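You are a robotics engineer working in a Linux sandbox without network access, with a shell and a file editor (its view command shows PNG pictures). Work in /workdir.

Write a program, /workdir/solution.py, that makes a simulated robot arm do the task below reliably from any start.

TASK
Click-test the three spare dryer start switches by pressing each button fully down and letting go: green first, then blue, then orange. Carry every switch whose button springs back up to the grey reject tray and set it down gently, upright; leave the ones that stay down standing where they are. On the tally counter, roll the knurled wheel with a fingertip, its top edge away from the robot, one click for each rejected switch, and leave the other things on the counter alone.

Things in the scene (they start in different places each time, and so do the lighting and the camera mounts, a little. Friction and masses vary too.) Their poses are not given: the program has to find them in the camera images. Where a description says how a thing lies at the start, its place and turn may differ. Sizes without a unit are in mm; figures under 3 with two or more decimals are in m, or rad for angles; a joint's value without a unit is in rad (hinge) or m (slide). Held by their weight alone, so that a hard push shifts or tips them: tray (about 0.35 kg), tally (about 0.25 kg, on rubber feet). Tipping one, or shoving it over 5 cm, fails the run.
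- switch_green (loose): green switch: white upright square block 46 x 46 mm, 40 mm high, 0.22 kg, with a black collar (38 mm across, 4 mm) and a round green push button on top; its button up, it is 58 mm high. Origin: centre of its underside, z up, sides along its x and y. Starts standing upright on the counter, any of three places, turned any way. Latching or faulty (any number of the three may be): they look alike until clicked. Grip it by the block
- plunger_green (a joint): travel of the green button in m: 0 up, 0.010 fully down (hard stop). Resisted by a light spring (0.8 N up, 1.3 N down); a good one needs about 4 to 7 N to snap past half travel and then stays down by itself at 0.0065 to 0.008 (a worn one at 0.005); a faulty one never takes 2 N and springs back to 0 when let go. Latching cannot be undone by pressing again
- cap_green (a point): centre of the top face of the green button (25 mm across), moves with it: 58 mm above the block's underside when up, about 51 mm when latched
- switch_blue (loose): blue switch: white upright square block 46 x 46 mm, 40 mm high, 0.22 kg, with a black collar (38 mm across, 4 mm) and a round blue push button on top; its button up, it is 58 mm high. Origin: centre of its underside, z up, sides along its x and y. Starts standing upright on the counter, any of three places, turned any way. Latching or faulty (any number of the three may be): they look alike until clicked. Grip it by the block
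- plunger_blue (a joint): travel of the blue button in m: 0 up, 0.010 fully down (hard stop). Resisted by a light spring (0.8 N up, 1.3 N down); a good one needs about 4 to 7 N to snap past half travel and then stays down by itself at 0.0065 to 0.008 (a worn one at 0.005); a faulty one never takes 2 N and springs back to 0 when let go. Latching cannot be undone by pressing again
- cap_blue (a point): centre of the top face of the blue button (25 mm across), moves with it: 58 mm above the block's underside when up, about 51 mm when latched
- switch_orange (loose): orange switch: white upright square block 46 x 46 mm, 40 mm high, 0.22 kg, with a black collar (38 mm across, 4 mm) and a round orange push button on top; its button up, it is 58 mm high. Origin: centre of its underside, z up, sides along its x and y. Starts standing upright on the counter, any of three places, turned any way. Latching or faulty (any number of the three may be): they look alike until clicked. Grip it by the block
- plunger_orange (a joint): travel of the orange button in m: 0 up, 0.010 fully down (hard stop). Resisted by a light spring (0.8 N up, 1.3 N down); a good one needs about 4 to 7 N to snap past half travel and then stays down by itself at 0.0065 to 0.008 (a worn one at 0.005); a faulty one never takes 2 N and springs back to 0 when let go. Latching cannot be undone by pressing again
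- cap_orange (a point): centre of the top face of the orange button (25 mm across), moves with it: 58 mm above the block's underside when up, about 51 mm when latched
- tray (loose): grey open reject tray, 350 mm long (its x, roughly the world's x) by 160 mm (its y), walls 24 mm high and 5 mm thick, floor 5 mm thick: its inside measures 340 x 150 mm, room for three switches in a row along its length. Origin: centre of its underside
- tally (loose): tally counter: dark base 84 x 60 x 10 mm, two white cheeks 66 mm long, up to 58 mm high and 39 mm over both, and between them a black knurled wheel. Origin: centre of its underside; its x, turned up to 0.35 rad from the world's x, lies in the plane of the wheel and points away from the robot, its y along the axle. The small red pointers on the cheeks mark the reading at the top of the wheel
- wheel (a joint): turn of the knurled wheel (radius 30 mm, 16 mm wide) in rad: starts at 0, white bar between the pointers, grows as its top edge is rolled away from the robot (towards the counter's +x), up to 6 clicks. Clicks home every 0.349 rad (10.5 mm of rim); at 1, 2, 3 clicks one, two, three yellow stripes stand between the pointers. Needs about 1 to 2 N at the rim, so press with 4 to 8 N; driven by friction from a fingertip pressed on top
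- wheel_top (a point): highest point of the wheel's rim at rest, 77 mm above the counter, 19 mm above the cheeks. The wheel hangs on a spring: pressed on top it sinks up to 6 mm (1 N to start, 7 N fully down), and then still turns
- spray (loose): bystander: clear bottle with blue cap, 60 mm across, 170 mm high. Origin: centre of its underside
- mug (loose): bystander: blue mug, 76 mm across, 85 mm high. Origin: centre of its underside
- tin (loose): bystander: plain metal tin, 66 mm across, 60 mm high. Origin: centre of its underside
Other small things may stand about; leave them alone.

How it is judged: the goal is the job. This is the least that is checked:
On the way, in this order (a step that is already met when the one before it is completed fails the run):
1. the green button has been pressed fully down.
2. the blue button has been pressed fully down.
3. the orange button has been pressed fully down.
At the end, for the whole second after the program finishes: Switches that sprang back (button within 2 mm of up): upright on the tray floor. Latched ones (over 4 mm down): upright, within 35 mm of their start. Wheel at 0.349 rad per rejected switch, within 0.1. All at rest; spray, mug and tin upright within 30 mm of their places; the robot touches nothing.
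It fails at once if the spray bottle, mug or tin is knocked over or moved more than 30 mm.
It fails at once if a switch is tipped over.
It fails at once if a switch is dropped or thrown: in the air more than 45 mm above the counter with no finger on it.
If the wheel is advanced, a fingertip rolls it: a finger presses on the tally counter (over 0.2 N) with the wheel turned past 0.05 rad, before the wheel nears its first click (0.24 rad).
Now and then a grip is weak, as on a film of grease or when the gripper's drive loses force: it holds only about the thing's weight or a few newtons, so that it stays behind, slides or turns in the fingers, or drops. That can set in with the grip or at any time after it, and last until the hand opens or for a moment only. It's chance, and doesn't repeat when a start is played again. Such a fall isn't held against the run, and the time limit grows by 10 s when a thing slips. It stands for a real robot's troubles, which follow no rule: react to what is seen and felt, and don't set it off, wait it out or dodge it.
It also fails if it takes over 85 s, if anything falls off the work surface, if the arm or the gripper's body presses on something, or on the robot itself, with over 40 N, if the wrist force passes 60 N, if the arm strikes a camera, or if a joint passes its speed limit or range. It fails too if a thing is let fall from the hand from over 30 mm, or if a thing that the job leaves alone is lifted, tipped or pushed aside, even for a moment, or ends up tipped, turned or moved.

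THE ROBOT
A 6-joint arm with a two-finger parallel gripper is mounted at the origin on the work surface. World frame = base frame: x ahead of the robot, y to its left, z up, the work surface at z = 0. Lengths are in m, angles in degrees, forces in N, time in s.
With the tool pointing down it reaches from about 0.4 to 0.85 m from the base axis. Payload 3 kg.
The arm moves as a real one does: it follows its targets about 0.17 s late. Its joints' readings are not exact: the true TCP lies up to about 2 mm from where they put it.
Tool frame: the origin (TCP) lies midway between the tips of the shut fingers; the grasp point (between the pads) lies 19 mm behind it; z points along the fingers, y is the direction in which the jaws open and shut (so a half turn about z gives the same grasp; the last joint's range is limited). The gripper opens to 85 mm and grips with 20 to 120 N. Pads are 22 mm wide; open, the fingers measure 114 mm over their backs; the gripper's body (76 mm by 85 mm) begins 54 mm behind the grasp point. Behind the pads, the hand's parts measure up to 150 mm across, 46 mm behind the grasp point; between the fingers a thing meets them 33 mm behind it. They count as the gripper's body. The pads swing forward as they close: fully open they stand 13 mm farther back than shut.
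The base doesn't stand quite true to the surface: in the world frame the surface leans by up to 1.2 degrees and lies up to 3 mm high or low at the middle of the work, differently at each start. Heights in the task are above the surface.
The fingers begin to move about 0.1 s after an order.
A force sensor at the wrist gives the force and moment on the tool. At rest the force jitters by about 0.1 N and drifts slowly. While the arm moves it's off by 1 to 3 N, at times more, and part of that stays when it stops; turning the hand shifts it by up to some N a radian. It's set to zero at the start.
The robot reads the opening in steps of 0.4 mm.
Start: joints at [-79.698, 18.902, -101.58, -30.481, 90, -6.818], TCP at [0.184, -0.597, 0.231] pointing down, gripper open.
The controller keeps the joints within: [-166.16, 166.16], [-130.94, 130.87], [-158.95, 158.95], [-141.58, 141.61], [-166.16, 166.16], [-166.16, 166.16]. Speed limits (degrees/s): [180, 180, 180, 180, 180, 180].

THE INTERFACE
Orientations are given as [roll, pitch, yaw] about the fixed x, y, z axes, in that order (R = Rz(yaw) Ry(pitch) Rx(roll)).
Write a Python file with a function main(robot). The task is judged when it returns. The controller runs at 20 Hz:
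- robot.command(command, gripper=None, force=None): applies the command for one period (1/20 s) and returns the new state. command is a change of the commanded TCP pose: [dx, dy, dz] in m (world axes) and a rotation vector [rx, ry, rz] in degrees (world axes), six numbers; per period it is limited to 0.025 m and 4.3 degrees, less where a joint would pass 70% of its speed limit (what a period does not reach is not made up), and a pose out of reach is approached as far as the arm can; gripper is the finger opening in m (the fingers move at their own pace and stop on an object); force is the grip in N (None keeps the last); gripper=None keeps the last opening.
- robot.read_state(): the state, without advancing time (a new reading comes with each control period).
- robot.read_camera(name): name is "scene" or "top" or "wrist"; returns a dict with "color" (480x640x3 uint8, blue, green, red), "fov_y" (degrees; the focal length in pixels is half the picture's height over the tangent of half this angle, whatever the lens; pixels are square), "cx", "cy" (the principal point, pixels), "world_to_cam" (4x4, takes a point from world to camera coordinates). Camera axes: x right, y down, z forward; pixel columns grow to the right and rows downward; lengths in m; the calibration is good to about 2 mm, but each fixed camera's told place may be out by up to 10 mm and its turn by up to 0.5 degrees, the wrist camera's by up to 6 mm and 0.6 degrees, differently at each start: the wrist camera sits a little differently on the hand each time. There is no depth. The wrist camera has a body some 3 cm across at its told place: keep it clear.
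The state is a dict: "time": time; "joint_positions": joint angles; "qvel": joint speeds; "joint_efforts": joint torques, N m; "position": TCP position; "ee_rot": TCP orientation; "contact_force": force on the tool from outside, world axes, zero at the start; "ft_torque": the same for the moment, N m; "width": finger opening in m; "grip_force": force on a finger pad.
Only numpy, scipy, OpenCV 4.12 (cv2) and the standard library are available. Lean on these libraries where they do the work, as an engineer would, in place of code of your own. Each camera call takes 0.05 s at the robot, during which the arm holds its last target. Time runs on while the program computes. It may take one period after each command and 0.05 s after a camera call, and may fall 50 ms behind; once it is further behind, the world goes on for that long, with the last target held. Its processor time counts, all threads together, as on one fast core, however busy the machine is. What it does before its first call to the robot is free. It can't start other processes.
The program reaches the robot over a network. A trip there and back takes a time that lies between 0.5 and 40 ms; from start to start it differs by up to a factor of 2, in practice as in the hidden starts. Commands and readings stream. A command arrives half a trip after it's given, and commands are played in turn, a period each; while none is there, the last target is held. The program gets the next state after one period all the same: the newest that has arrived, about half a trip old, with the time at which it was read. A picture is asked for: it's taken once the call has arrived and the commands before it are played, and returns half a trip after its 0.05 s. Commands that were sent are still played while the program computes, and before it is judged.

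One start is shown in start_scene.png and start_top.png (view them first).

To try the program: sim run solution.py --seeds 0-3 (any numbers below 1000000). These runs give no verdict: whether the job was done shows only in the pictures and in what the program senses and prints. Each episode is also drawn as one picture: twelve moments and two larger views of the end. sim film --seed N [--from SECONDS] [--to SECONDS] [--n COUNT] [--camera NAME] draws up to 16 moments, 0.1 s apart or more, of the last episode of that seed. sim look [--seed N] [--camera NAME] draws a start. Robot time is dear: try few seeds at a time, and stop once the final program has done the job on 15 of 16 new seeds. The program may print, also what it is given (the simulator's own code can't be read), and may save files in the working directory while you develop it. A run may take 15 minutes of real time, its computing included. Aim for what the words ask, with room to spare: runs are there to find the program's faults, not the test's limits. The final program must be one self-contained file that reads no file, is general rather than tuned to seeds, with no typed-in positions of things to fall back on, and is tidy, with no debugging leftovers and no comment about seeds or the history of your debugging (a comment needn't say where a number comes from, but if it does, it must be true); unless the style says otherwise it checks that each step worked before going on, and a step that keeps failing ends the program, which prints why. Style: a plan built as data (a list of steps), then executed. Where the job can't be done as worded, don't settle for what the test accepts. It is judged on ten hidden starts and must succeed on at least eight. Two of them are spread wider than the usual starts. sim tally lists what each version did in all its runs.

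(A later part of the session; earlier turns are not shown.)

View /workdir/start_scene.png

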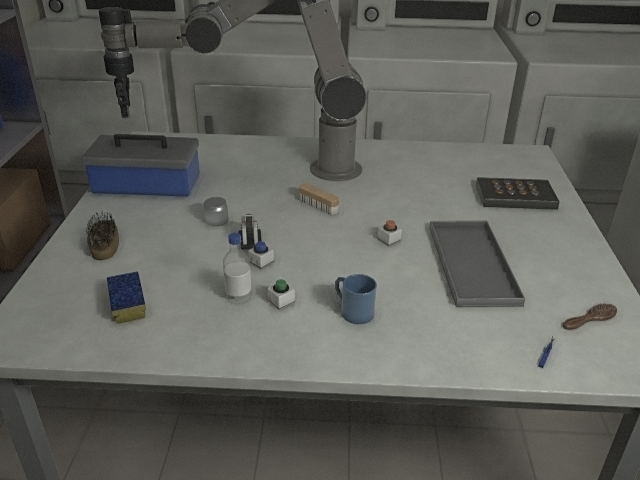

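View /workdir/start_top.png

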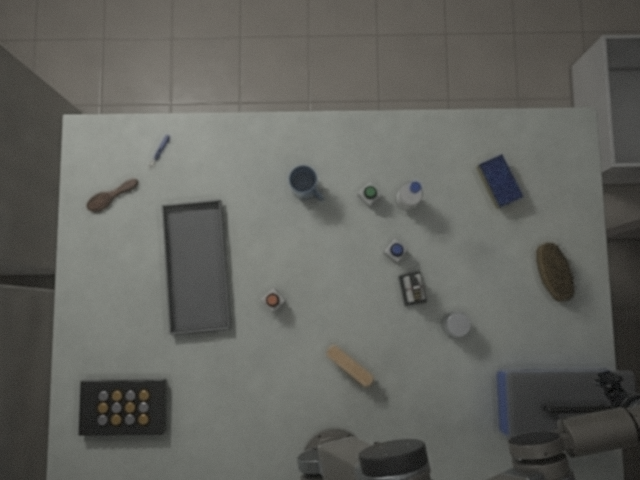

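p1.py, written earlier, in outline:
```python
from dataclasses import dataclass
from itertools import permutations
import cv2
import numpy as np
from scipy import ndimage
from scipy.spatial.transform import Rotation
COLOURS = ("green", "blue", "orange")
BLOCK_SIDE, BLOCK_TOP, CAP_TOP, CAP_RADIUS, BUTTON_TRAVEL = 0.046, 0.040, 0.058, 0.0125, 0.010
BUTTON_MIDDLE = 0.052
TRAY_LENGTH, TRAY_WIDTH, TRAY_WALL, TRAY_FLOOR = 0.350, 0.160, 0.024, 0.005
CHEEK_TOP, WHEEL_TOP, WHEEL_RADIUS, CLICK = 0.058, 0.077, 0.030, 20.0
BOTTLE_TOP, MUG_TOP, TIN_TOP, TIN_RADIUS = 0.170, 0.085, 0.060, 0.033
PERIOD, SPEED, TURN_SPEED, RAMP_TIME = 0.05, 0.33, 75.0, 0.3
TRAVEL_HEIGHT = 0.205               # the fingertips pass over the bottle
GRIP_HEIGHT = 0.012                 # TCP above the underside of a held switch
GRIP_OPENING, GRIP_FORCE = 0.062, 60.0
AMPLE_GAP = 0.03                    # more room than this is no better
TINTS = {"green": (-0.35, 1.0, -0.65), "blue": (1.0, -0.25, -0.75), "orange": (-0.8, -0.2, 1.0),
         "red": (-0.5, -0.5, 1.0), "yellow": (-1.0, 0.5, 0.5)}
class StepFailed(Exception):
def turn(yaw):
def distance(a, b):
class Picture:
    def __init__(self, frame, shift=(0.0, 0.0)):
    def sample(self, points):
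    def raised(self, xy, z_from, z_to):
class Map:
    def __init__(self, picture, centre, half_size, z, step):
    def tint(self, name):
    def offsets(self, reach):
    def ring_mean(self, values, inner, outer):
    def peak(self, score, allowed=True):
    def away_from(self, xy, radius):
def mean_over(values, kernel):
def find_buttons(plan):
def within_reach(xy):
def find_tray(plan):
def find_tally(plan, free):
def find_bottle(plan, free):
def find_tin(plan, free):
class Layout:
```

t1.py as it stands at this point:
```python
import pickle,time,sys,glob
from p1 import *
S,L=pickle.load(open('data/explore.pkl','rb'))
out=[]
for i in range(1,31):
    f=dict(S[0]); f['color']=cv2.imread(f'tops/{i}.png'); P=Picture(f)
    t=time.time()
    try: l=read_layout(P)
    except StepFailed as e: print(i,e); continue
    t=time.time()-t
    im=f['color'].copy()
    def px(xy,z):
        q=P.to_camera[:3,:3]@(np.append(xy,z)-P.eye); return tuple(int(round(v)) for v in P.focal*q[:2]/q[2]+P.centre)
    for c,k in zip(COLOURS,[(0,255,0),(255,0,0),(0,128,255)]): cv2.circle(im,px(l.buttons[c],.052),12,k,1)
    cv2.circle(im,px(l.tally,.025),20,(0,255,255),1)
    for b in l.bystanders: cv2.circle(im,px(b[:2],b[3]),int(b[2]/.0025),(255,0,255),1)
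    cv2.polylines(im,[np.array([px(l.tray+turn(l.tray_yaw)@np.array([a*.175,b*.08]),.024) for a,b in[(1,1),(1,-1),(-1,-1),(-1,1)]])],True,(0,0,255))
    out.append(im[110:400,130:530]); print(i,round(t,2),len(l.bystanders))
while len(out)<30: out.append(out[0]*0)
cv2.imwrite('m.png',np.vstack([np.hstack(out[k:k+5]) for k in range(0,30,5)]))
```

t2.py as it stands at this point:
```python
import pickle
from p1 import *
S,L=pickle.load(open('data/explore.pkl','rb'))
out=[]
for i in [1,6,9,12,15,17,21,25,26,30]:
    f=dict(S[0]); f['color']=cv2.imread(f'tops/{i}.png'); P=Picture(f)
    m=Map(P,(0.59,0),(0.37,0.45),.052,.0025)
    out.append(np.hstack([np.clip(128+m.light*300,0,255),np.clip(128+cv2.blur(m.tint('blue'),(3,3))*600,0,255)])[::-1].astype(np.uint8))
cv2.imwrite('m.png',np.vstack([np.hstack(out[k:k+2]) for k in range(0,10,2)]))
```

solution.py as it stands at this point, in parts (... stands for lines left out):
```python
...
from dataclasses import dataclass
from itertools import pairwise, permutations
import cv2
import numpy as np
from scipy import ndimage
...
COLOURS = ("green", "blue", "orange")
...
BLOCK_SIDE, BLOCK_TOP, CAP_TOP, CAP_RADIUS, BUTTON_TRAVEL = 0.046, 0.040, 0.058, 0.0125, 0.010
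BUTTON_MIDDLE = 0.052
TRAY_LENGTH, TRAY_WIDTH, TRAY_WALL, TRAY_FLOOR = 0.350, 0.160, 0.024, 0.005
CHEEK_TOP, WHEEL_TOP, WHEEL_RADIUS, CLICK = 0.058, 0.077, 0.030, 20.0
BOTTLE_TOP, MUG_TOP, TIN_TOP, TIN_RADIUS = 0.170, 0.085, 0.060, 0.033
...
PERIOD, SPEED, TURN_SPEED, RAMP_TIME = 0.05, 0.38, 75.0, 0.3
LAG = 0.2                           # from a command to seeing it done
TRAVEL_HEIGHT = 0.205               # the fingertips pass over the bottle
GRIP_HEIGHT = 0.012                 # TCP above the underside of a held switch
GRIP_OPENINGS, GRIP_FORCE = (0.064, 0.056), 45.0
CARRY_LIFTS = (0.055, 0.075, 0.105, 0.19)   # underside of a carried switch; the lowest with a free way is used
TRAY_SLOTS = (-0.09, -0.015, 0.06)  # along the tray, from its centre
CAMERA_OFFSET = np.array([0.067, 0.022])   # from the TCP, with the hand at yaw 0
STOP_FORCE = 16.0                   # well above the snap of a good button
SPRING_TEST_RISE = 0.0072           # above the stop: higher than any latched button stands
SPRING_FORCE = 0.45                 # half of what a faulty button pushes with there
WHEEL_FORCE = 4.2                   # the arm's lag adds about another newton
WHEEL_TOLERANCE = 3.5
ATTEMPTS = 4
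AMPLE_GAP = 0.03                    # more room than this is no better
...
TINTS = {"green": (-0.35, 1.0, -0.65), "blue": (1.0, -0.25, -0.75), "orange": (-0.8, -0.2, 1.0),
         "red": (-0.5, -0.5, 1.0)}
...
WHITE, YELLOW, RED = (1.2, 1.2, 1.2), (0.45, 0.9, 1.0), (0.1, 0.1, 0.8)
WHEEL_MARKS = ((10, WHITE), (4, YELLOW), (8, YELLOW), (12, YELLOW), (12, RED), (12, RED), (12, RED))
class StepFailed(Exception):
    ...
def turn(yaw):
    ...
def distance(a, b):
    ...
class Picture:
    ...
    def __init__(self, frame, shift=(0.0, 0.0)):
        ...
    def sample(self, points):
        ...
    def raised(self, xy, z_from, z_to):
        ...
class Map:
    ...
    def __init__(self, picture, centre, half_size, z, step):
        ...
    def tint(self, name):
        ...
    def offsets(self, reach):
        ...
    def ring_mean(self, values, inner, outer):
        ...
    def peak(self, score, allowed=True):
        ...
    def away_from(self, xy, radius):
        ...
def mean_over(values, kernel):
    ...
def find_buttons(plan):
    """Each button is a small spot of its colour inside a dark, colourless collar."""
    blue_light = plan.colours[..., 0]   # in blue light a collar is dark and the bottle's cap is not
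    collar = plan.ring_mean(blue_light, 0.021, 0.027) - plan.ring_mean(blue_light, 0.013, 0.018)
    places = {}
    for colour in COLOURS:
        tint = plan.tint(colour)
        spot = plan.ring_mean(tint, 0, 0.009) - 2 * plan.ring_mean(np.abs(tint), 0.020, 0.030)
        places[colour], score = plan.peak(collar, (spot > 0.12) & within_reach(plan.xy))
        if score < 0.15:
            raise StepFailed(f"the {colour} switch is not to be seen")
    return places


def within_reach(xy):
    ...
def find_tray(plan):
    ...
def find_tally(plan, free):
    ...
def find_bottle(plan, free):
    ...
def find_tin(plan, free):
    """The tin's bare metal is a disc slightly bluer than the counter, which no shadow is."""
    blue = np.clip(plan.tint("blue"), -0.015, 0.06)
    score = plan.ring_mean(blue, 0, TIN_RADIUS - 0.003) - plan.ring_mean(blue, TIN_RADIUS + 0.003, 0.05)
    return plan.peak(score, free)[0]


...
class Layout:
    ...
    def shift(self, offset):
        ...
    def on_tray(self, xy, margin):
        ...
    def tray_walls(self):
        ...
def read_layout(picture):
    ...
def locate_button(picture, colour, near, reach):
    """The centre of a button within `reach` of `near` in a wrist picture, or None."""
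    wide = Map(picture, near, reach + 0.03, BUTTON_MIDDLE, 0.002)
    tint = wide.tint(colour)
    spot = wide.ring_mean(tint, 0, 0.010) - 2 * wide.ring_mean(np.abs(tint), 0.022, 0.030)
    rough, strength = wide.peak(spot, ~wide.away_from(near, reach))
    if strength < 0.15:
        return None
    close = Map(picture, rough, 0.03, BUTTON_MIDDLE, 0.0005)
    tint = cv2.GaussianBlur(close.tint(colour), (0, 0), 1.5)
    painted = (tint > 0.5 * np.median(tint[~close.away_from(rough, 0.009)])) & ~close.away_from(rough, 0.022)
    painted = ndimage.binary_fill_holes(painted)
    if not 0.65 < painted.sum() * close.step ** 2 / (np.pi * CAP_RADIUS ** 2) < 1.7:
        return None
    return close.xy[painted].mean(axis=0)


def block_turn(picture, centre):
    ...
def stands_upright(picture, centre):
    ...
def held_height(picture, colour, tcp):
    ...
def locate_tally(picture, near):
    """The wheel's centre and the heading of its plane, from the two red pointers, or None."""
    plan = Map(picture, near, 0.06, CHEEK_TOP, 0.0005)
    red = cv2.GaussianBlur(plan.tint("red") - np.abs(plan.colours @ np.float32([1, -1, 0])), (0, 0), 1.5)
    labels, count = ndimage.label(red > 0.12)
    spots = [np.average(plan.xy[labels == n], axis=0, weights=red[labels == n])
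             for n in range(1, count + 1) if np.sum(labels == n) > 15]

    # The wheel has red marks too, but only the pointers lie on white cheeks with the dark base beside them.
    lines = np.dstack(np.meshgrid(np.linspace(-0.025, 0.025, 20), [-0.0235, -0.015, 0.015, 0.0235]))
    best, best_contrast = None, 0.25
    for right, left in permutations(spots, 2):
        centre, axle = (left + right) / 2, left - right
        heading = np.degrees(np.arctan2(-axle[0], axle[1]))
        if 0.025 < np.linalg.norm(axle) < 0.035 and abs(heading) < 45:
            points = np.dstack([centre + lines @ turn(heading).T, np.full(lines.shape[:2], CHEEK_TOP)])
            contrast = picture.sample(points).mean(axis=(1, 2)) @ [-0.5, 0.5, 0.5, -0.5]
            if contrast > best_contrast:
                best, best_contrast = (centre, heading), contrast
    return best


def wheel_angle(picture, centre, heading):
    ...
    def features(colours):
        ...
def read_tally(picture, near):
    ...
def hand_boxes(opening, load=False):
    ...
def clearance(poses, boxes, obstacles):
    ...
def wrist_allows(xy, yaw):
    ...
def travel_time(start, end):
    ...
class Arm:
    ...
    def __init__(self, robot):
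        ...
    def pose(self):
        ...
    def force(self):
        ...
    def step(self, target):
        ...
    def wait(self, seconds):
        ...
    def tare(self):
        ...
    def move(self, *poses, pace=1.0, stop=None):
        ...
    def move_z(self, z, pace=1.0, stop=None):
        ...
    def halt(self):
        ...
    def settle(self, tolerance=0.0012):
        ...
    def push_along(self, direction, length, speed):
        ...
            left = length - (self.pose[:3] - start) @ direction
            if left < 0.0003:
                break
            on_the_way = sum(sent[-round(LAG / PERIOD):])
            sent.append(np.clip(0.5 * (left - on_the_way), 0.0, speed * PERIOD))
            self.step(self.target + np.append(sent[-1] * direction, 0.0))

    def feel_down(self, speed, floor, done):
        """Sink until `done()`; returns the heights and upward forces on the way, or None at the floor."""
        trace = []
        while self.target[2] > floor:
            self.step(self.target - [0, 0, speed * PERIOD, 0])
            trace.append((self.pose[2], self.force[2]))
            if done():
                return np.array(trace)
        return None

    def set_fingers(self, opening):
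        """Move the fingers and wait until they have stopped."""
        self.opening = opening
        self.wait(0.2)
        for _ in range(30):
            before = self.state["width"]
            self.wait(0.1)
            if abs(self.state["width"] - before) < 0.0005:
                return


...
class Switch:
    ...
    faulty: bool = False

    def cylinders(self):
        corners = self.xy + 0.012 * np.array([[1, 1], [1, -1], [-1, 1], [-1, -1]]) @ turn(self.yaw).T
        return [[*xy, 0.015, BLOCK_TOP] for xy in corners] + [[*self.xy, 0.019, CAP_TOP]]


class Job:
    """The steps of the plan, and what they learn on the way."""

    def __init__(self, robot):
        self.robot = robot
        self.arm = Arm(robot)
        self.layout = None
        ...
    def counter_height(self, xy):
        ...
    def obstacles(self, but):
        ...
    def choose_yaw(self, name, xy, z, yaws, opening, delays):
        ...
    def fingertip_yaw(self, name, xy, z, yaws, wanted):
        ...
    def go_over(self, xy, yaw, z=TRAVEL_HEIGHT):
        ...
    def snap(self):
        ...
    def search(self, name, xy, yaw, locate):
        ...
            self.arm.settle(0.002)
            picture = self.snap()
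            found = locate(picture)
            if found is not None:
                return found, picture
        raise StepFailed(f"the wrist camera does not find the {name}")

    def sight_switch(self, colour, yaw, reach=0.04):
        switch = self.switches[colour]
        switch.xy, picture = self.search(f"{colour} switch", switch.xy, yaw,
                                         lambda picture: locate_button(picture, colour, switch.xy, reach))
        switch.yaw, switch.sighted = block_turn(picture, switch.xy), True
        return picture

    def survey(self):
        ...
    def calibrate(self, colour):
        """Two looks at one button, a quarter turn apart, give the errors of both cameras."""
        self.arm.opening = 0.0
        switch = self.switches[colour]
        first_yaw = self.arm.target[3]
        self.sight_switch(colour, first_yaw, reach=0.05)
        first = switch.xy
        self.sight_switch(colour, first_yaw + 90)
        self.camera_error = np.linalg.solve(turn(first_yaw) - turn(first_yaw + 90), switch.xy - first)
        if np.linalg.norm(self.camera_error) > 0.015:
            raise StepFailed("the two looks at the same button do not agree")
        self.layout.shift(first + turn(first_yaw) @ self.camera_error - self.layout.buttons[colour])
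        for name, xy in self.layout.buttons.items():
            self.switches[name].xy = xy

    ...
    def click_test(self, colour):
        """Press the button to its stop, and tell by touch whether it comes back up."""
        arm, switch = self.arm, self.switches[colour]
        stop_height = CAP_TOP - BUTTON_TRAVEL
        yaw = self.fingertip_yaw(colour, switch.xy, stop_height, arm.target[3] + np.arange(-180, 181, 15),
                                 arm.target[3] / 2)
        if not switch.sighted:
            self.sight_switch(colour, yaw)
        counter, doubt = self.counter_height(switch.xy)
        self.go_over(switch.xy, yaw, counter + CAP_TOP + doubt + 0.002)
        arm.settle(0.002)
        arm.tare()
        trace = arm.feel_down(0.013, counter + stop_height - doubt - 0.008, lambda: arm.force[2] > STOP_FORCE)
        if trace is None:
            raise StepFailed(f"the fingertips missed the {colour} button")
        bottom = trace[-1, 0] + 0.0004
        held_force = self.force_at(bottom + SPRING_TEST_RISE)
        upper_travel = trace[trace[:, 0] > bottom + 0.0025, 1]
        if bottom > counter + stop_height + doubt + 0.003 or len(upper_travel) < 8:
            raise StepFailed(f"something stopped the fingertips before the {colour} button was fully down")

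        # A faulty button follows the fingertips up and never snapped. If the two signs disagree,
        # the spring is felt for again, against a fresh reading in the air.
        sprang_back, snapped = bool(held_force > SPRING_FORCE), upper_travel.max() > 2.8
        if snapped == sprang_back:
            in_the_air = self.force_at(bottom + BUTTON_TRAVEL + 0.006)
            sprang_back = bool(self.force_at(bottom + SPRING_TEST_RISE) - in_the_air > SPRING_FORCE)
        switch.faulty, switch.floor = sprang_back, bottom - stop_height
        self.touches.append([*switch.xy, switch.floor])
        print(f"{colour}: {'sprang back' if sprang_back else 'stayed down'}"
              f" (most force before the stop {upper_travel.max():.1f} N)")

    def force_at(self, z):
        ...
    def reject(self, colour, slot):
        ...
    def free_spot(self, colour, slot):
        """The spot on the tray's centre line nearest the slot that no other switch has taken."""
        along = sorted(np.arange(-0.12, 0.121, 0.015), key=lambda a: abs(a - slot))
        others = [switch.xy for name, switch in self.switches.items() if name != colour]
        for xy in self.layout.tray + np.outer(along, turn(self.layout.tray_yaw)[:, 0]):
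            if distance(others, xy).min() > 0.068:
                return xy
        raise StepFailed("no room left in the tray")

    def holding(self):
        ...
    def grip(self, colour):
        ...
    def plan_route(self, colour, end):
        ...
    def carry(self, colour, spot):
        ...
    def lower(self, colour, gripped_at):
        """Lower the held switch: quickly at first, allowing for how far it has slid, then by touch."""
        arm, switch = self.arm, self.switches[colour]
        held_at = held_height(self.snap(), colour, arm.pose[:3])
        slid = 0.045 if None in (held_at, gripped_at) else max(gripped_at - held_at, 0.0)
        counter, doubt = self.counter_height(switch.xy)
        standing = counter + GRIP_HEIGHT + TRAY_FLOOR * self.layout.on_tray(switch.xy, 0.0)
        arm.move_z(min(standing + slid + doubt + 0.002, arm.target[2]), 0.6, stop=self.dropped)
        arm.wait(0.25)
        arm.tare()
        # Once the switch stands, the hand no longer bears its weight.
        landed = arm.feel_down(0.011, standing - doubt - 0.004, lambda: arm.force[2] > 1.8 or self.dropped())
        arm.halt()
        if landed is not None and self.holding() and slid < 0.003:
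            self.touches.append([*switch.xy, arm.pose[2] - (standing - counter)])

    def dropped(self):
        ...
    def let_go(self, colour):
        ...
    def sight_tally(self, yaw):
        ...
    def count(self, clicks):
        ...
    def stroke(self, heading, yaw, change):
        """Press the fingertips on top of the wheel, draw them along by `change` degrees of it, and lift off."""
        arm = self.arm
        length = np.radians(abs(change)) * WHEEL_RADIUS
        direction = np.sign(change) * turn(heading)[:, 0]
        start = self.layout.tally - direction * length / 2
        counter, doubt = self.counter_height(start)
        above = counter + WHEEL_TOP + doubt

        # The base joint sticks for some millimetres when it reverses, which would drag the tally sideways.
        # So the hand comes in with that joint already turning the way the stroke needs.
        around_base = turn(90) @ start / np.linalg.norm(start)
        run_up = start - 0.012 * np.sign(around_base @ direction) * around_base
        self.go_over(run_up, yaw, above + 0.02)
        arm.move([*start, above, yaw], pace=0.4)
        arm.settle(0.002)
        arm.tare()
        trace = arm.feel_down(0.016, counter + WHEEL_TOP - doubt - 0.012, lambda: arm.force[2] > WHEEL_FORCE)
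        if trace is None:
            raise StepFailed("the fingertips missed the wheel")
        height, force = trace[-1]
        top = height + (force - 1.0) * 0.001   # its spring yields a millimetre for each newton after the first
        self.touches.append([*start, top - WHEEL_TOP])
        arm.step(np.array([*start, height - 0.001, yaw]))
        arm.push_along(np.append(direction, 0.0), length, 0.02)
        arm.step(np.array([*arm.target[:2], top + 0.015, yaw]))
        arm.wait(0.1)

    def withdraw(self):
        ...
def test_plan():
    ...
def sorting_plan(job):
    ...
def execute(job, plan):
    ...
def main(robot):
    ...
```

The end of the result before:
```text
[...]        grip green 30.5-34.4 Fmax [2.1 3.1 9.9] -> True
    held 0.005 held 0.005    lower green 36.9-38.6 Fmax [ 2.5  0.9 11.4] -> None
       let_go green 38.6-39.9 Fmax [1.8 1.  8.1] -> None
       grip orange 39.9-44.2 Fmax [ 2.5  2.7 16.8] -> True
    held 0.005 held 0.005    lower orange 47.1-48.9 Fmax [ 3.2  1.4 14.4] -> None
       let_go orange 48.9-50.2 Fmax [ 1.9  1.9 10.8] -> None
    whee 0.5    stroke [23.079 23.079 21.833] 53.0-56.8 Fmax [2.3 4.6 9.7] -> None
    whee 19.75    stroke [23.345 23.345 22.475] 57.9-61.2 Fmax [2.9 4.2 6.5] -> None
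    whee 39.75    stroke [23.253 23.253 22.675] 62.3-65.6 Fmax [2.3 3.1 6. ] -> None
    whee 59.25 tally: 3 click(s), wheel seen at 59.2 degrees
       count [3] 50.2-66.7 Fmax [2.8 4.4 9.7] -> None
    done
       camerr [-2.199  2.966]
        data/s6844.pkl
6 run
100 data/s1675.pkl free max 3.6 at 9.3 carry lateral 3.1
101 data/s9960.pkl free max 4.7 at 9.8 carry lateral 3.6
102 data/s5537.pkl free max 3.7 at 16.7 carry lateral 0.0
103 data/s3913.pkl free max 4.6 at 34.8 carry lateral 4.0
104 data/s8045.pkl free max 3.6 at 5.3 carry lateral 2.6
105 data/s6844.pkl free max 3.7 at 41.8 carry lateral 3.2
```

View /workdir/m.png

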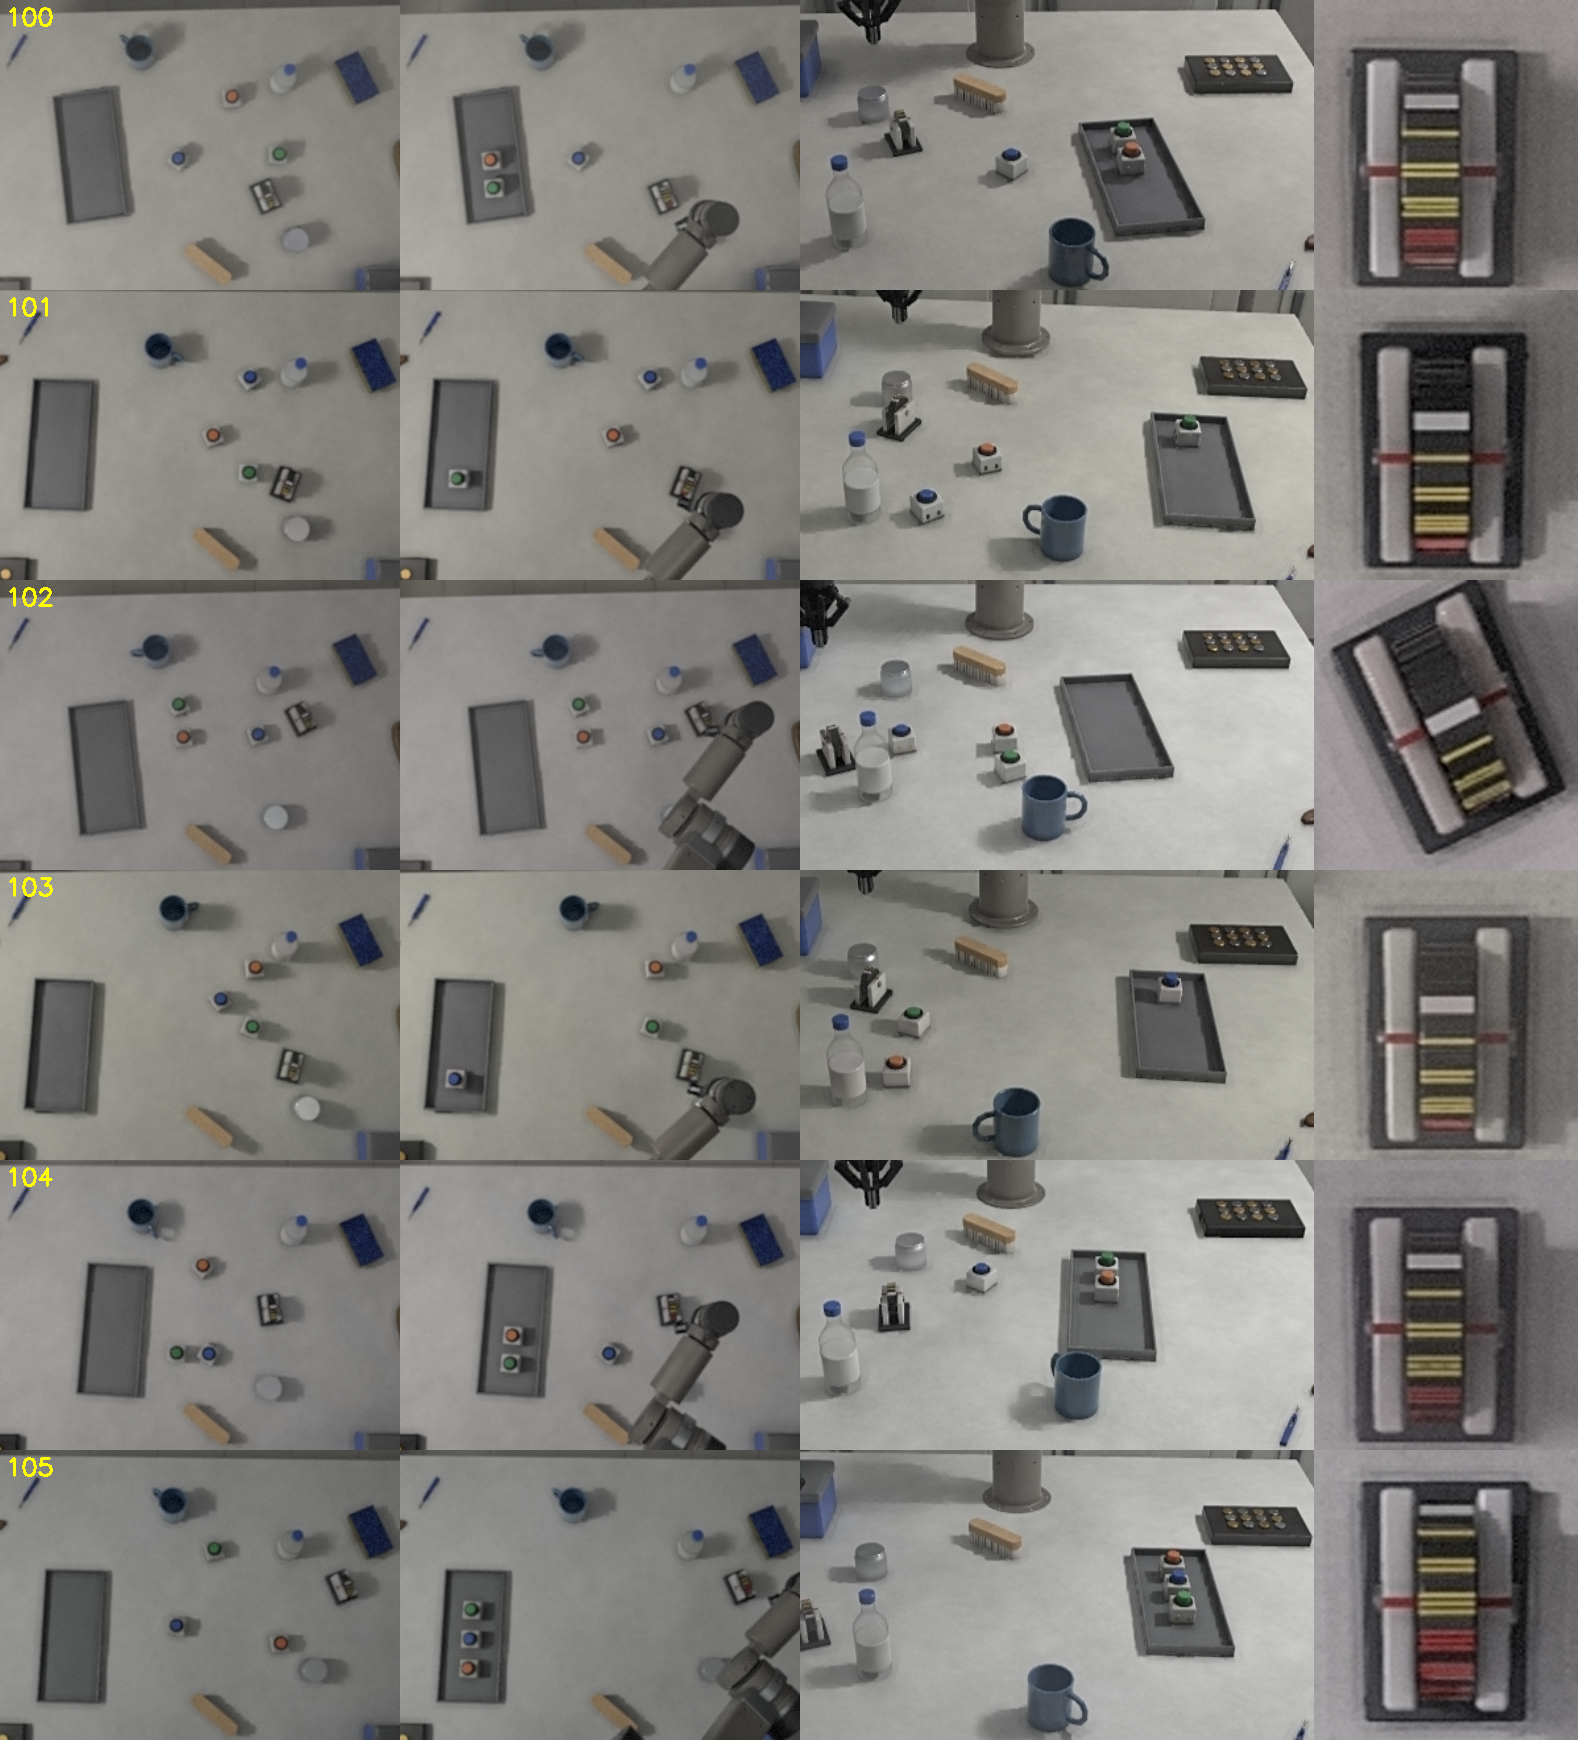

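```bash
cd /workdir; cat > t6.py <<'E'
import pickle,glob
from solution import *
for fn in sorted(glob.glob('data/[rs]*')):
    F,L,S,lay,ce=pickle.load(open(fn,'rb')); o=[]
    for f in F:
        if f[0] in('sight_switch','let_go'):
            p=Picture(f[2],turn(f[3]['ee_rot'][2])@ce); near=p.eye[:2] if f[0]!='let_go' else f[3]['position'][:2]
            for c in COLOURS:
                xy=locate_button(p,c,near,.03)
                if xy is None: continue
                m=Map(p,xy,.04,BUTTON_MIDDLE,.002); t=m.tint(c); st=(m.ring_mean(t,0,.01)-2*m.ring_mean(abs(t),.022,.03)).max()
                angles, radii = np.meshgrid(np.radians(np.arange(0, 360, 15)), np.arange(0.013, 0.023, 0.0005))
                q = xy + np.dstack([radii * np.cos(angles), radii * np.sin(angles)])
                light = p.sample(np.dstack([q, np.full(angles.shape, BLOCK_TOP + 0.004)])).mean(axis=2)
                o.append('%s%s s%.2f u%.2f y%d'%(c[0],'*'*(f[0]=='let_go'),st,np.percentile(light[-4:].max(0)-light[:-8].min(0),20),block_turn(p,xy)))
    print(fn[5:10],' | '.join(o),'tray',lay['tray_yaw']%90)
E
python3 t6.py; sed -i 's/from p1 import/from solution import/' t1.py; python3 t1.py >/dev/null
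```

View /workdir/m.png

```text
r000_ g s0.39 u1.28 y89 | g s0.40 u1.24 y89 | g s0.39 u1.26 y89 | b s0.67 u1.33 y80 | o s0.59 u1.41 y72 | b* s0.58 u1.35 y7 | g* s0.39 u1.37 y6 tray 6
r001_ g s0.42 u1.50 y66 | g s0.42 u1.46 y68 tray 6
r002_ g s0.40 u1.24 y61 | g s0.40 u1.24 y61 tray 87
r003_ g s0.42 u1.46 y67 | g s0.42 u1.47 y68 | b s0.68 u1.38 y32 | o s0.49 u1.48 y80 | b* s0.61 u1.37 y6 | g* s0.41 u1.47 y6 tray 6
r004_ g s0.43 u1.34 y43 | g s0.42 u1.27 y43 | b s0.54 u1.14 y47 | o s0.45 u1.32 y56 | o* s0.68 u1.32 y88 | g* s0.35 u1.30 y87 tray 87
r005_ g s0.14 u0.62 y74 | g s0.22 u0.66 y74 | b s0.49 u0.62 y83 | o s0.47 u0.68 y23 | g* s0.28 u0.94 y85 | o* s0.59 u0.95 y85 | b* s0.33 u0.87 y84 tray 84
r006_ g s0.40 u1.21 y60 | g s0.40 u1.24 y61 | b s0.62 u1.25 y81 | o s0.59 u1.30 y1 | o* s0.66 u1.28 y87 | b* s0.52 u1.24 y87 tray 87
r007_ g s0.14 u0.62 y74 | g s0.22 u0.66 y74 | b s0.49 u0.61 y83 | o s0.47 u0.68 y22 | g* s0.31 u0.95 y85 | o* s0.55 u0.93 y84 | b* s0.39 u0.89 y84 tray 84
s1675 g s0.35 u0.82 y88 | g s0.35 u0.87 y88 | b s0.55 u0.77 y50 | o s0.47 u0.81 y6 | o* s0.64 u1.05 y6 | g* s0.39 u1.11 y6 tray 6
s3913 g s0.30 u0.70 y68 | g s0.30 u0.72 y68 | b s0.49 u0.61 y33 | o s0.50 u0.73 y4 | b* s0.51 u0.96 y87 tray 87
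s5537 g s0.40 u1.19 y26 | g s0.39 u1.23 y27 | b s0.62 u1.14 y19 | o s0.63 u1.25 y7 tray 6
s6844 g s0.43 u1.24 y18 | g s0.44 u1.26 y20 | b s0.65 u1.21 y81 | o s0.59 u1.17 y8 | b* s0.54 u1.17 y2 | g* s0.40 u1.21 y0 | o* s0.68 u1.19 y0 tray 0
s8045 g s0.31 u0.92 y86 | g s0.30 u0.90 y86 | b s0.29 u0.85 y58 | o s0.53 u0.83 y45 | g* s0.31 u1.15 y87 | o* s0.48 u1.14 y87 tray 87
s9960 g s0.39 u1.33 y88 | g s0.38 u1.34 y88 | b s0.70 u1.26 y38 | o s0.62 u1.30 y25 | g* s0.38 u1.29 y1 tray 0
```

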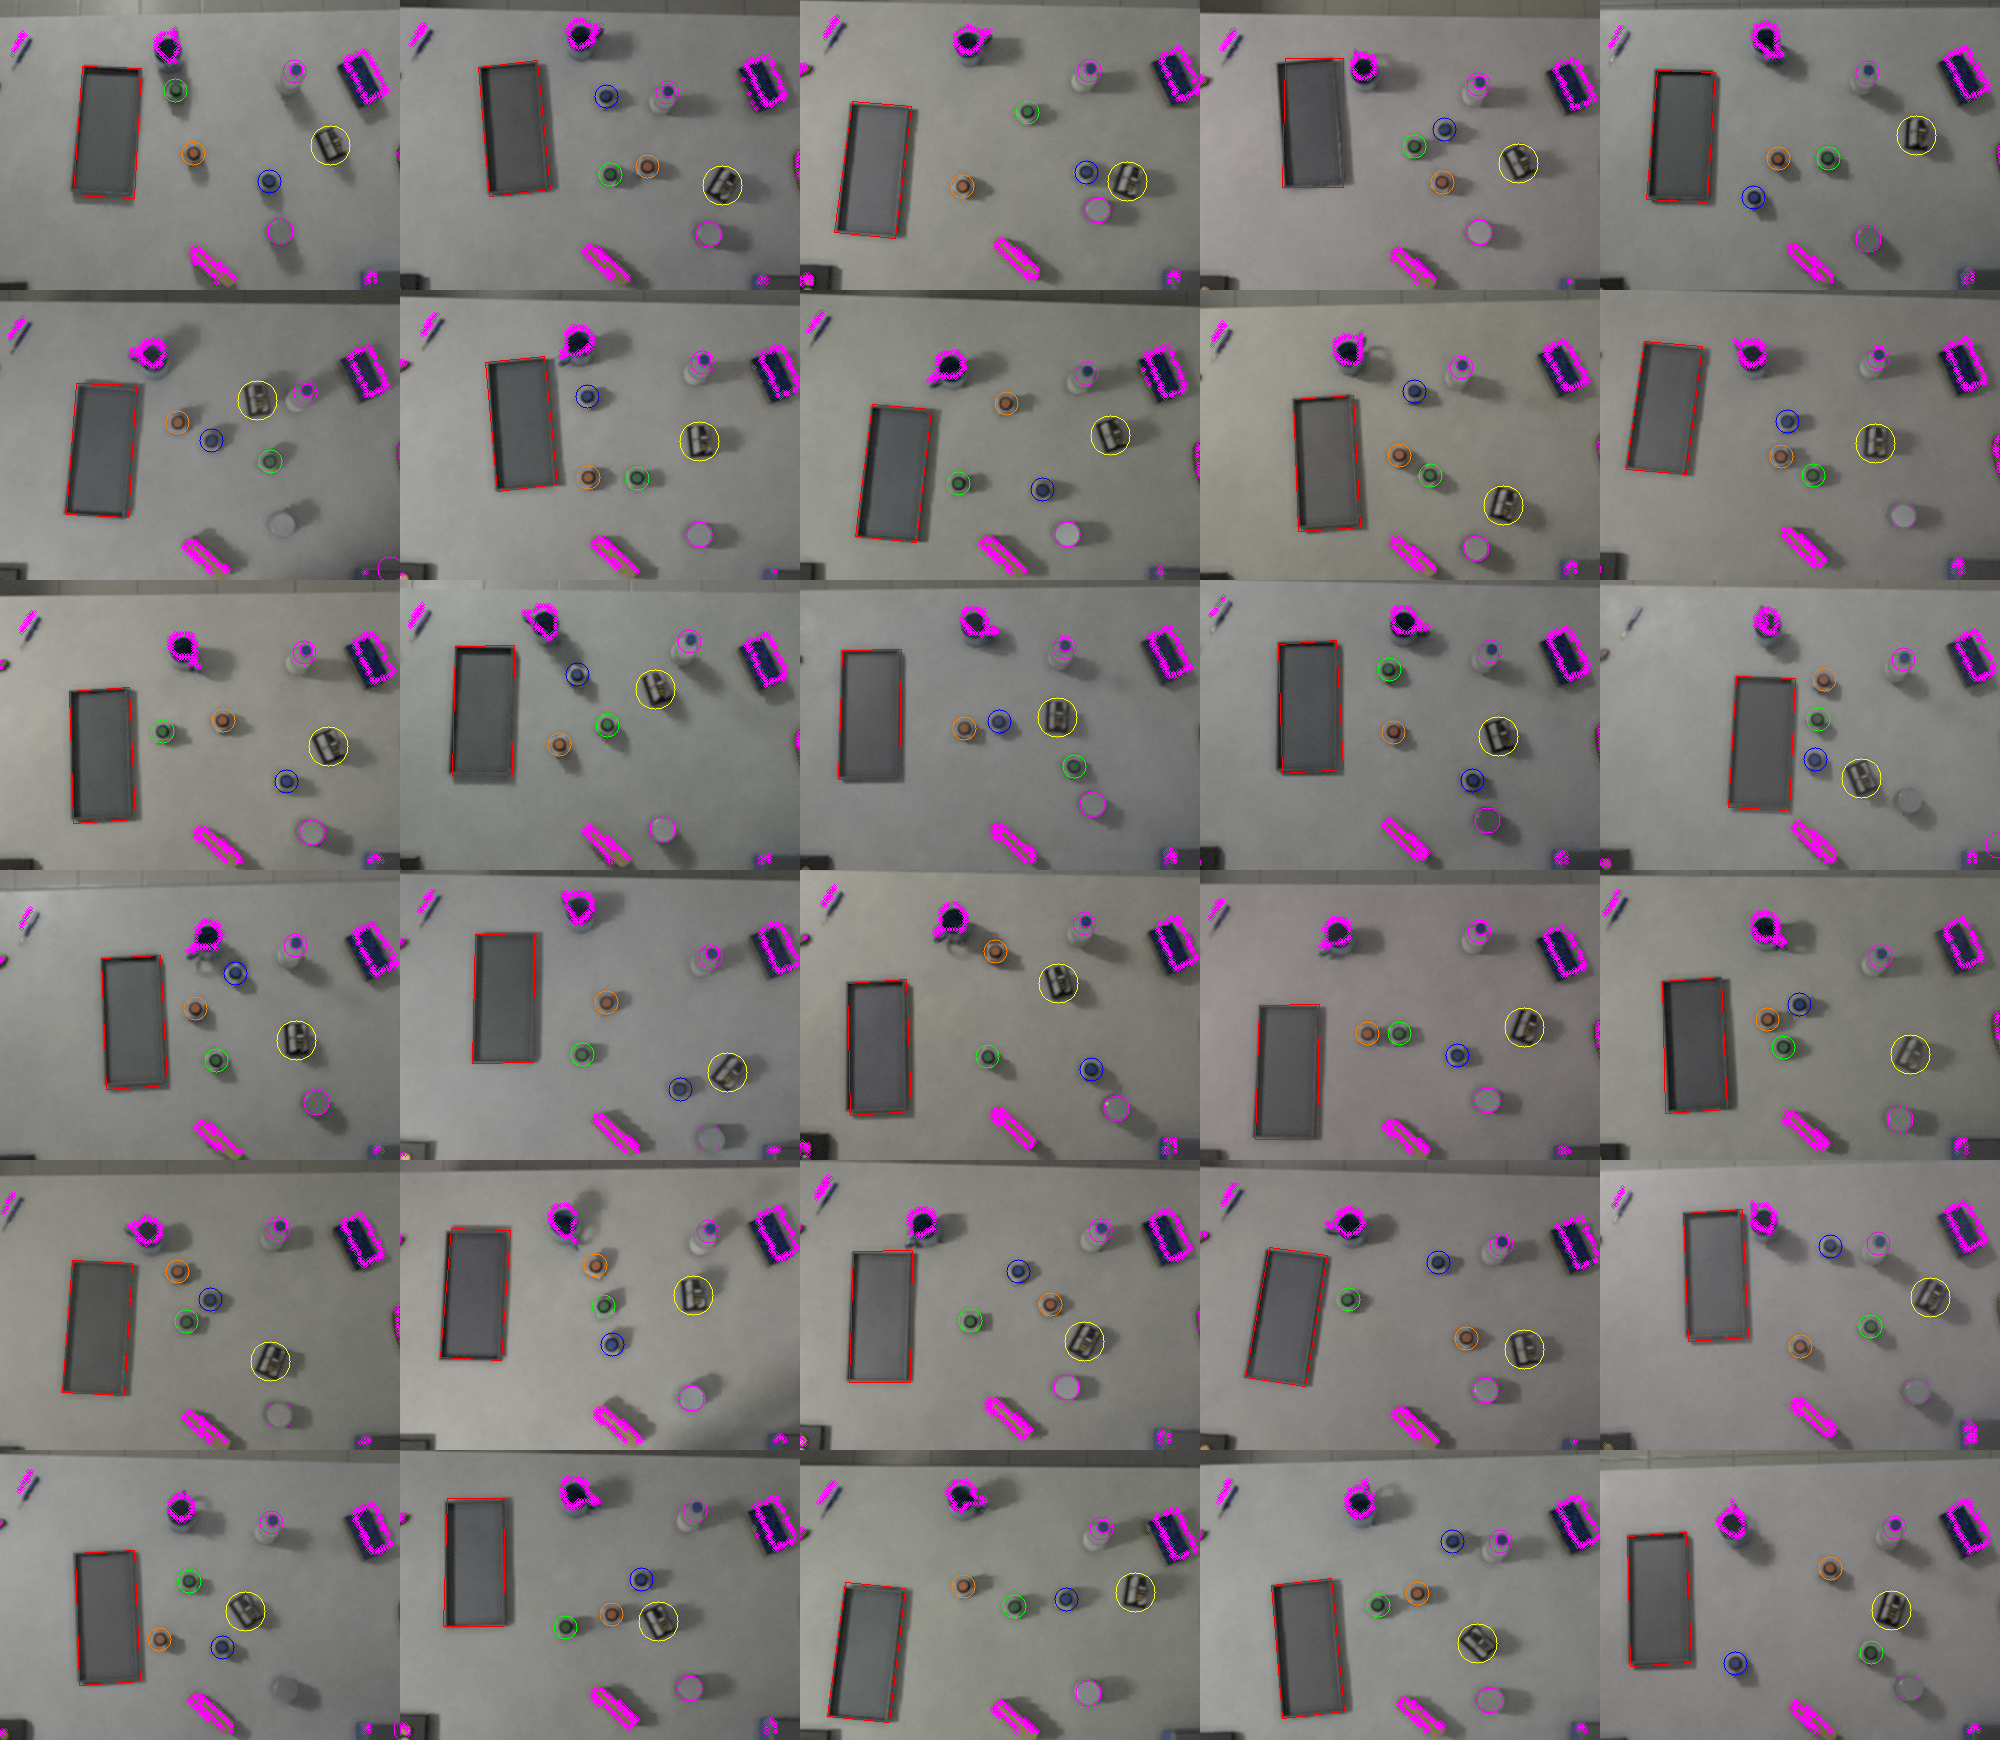

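```bash
cd /workdir; python3 - <<'E'
exec(open('ed.py').read())
rep("if strength < 0.15:","if strength < 0.06:")
rep('''        places[colour], score = plan.peak(collar, (spot > 0.12) & within_reach(plan.xy))
        if score < 0.15:''','''        places[colour], score = plan.peak(collar + np.minimum(spot, 0.3), (spot > 0.08) & within_reach(plan.xy))
        if score < 0.25:''')
rep("    return plan.peak(score, free)[0]","    return plan.peak(score, free & (plan.ring_mean(plan.light, 0, TIN_RADIUS) > -0.45))[0]")
rep("abs(heading) < 45","abs(heading) < 65")
between("    def feel_down(","    def set_fingers",'''    def feel_down(self, speed, floor, done):
        """Sink until `done(trace)`. Returns the trace of (height, upward force), or None on reaching the floor."""
        trace = np.empty((0, 2))
        while self.target[2] > floor:
            self.step(self.target - [0, 0, speed * PERIOD, 0])
            trace = np.vstack([trace, [self.pose[2], self.force[2]]])
            if done(trace):
                return trace
        return None

''')
rep("lambda: arm.force[2] > STOP_FORCE)","at_hard_stop)")
rep("lambda: arm.force[2] > 1.8 or self.dropped()","lambda _: arm.force[2] > 1.8 or self.dropped()")
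rep("lambda: arm.force[2] > WHEEL_FORCE","lambda _: arm.force[2] > WHEEL_FORCE")
rep("STOP_FORCE = 16.0                   # well above the snap of a good button","STOP_FORCE = 13.0                   # on a button that is fully down")
rep("class Job:",'''def at_hard_stop(trace):
    """The force leaps up at a button's stop, whereas before its snap it grows over some millimetres."""
    height, force = trace[-1]
    just_before = trace[(trace[:, 0] > height + 0.001) & (trace[:, 0] < height + 0.0025), 1]
    return force > (STOP_FORCE if np.all(just_before < 3.5) else 2 * STOP_FORCE)


class Job:''')
rep('''        along = sorted(np.arange(-0.12, 0.121, 0.015), key=lambda a: abs(a - slot))
''','''        along = np.arange(-0.12, 0.121, 0.015)
        spots = self.layout.tray + np.outer(along, turn(self.layout.tray_yaw)[:, 0])
        hard_to_reach = np.abs(np.hypot(*spots.T) - 0.62) > 0.22
''')
rep("for xy in self.layout.tray + np.outer(along, turn(self.layout.tray_yaw)[:, 0]):","for xy in spots[np.argsort(np.abs(along - slot) + hard_to_reach)]:")
save()
E
cat > t7.py <<'E'
import pickle,glob
from solution import *
S,L=pickle.load(open('data/explore.pkl','rb'))
Fs=[dict(S[0],color=cv2.imread(f'tops/{i}.png')) for i in range(1,31)]+[pickle.load(open(f,'rb'))[0][0][2] for f in sorted(glob.glob('data/s*'))]
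for i,f in enumerate(Fs):
    plan=Map(Picture(f),(0.59, 0.0), (0.37, 0.58), BUTTON_MIDDLE, 0.0025); o=[]
    b=plan.colours[...,0]; collar=plan.ring_mean(b,.021,.027)-plan.ring_mean(b,.013,.018)
    for c in COLOURS:
        t=plan.tint(c); spot=plan.ring_mean(t,0,.009)-2*plan.ring_mean(abs(t),.02,.03); sc=collar+np.minimum(spot,.3); ok=(spot>.08)&within_reach(plan.xy)
        xy,s=plan.peak(sc,ok); o.append('%.2f/%.2f'%(s,plan.peak(sc,ok&plan.away_from(xy,.03))[1]))
    print(i+1,*o,read_layout(Picture(f)).bystanders[2,:2].round(2))
E
python3 t7.py
cat > inj.py <<'E'

_step=Arm.step; _carry=Job.carry; INJ={'n':0,'k':None}
def carry(s,*a):
    INJ['n']+=1; INJ['k']=0; INJ['p']=s.arm.pose[:2].copy(); INJ['on']=0
    try: return _carry(s,*a)
    finally: INJ['k']=None
Job.carry=carry
def step(s,t):
    if INJ['k'] is not None:
        INJ['k']+=1; n=INJ['n']; far=distance(s.pose[:2],INJ['p'])
        s.opening=0.0
        if n==1 and s.pose[2]<.036 and INJ['k']<12: s.opening=.049
        if n==3 and far>.04 and INJ['on']<3: s.opening=.052; INJ['on']+=1
        if n==5 and far>.10 and INJ['on']<1: s.opening=.047; INJ['on']+=1
    _step(s,t)
Arm.step=step
Job.count=lambda s,n:None
E
cat solution.py inj.py wrap.py > exp.py; sim run exp.py --seeds 105 > o2.txt; cat o2.txt
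```

```text
1 0.71/-inf 0.70/0.42 0.91/0.39 [ 0.34 -0.23]
2 0.87/-inf 0.73/0.43 1.00/0.31 [ 0.33 -0.3 ]
3 0.90/-inf 0.68/0.41 0.87/0.39 [ 0.39 -0.27]
4 0.91/-inf 0.68/0.41 0.88/0.51 [ 0.34 -0.22]
5 0.95/-inf 0.70/0.43 0.99/0.37 [ 0.32 -0.19]
6 0.67/-inf 0.62/0.35 0.80/0.21 [ 0.33 -0.23]
7 0.93/-inf 0.69/0.38 0.90/0.51 [ 0.31 -0.27]
8 0.93/-inf 0.71/0.41 0.95/0.55 [ 0.31 -0.19]
9 0.84/-inf 0.71/0.41 0.87/0.50 [ 0.28 -0.21]
10 0.67/-inf 0.61/0.37 0.76/0.35 [ 0.36 -0.28]
11 0.89/-inf 0.67/0.38 0.92/0.48 [ 0.29 -0.3 ]
12 0.84/-inf 0.60/0.40 0.91/0.36 [ 0.3  -0.18]
13 0.74/-inf 0.62/0.41 0.77/0.23 [ 0.36 -0.26]
14 0.88/-inf 0.71/0.40 0.94/0.57 [ 0.32 -0.24]
15 0.70/-inf 0.57/0.39 0.79/0.23 [ 0.26 -0.52]
16 0.87/-inf 0.58/0.39 0.89/0.43 [ 0.34 -0.32]
17 0.70/-inf 0.63/0.37 0.78/0.28 [ 0.25 -0.3 ]
18 0.84/-inf 0.67/0.41 0.84/0.21 [ 0.32 -0.32]
19 0.76/-inf 0.64/0.41 0.79/0.35 [ 0.35 -0.24]
20 0.89/-inf 0.70/0.37 0.93/0.20 [ 0.3  -0.27]
21 0.66/-inf 0.63/0.41 0.81/0.41 [ 0.28 -0.22]
22 0.92/-inf 0.67/0.34 0.95/0.57 [ 0.33 -0.25]
23 0.87/-inf 0.64/0.34 0.87/0.43 [ 0.35 -0.19]
24 0.83/-inf 0.71/0.40 0.83/0.49 [ 0.35 -0.24]
25 0.66/-inf 0.61/0.39 0.75/0.19 [ 0.34 -0.32]
26 0.81/-inf 0.67/0.42 0.82/0.39 [ 0.23 -0.53]
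27 0.91/-inf 0.69/0.38 0.91/0.55 [ 0.33 -0.25]
28 0.83/-inf 0.64/0.36 0.91/0.42 [ 0.31 -0.24]
29 0.91/-inf 0.73/0.42 0.98/0.51 [ 0.3  -0.25]
30 0.88/-inf 0.66/0.43 0.92/0.46 [ 0.33 -0.3 ]
31 0.65/-inf 0.57/0.33 0.74/0.29 [ 0.3  -0.29]
32 0.86/-inf 0.69/0.41 0.94/0.46 [ 0.3  -0.27]
33 0.77/-inf 0.64/0.38 0.82/0.40 [ 0.33 -0.21]
34 0.96/-inf 0.72/0.40 0.97/0.49 [ 0.37 -0.28]
35 0.98/-inf 0.66/0.38 0.95/0.50 [ 0.33 -0.2 ]
36 0.91/-inf 0.68/0.36 0.88/0.45 [ 0.3  -0.25]
seed 105: ran (65.36 s, 0.17 s of it while the program computed)
  peaks (forces smoothed over 0.04 s; joint_speed as a share of its limit): {'wrist_N': 21.57, 'joint_speed': 0.47}
  printed:
       calibrate green 0.0-5.0 Fmax [2.3 1.9 2.2] -> None
    F 0.85 green: sprang back (most force before the stop 1.6 N)
       click_test green 5.0-9.4 Fmax [ 4.7  1.8 19.4] -> None
    F 0.71 blue: sprang back (most force before the stop 1.3 N)
       click_test blue 9.4-15.1 Fmax [ 5.   2.3 19.9] -> None
    F 0.57 orange: sprang back (most force before the stop 0.9 N)
       click_test orange 15.1-21.1 Fmax [ 4.4  3.7 21.9] -> None
       grip blue 21.1-25.0 Fmax [ 2.2  2.5 19.5] -> True
    held 0.006 held -0.03    lower blue 25.7-26.4 Fmax [0.5 0.4 0.8] -> None
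       let_go blue 26.4-28.4 Fmax [1.4 1.  2.9] -> None
    blue: slipped, trying again
       grip blue 28.4-31.4 Fmax [ 2.3  2.3 20. ] -> True
    held 0.006 held 0.0065    lower blue 33.4-35.5 Fmax [ 2.3  1.2 10.5] -> None
       let_go blue 35.5-36.8 Fmax [1.7 1.2 8.1] -> None
       grip green 36.8-40.7 Fmax [2.9 3.  9.7] -> True
    held 0.005    let_go green 42.3-44.9 Fmax [1.9 1.5 3.1] -> None
    green: slipped, trying again
       grip green 44.9-47.9 Fmax [ 2.6  1.8 11.6] -> True
    held 0.0035 held 0.0035    lower green 50.0-51.7 Fmax [ 3.   1.3 12.3] -> None
       let_go green 51.7-53.0 Fmax [1.6 1.3 8. ] -> None
       grip orange 53.0-57.2 Fmax [ 2.3  2.1 17. ] -> True
    held 0.0045 held -0.0105    lower orange 60.2-62.1 Fmax [ 2.5  1.1 12.2] -> None
       let_go orange 62.1-63.4 Fmax [ 1.7  1.8 10.5] -> None
       count [3] 63.4-63.4 Fmax [0.3 0.  2.5] -> None
    done
       camerr [-2.242  2.985]
        data/s6844.pkl
seed 105 drawn, picture: /workdir/pics/film_18_105.png
1 run
```

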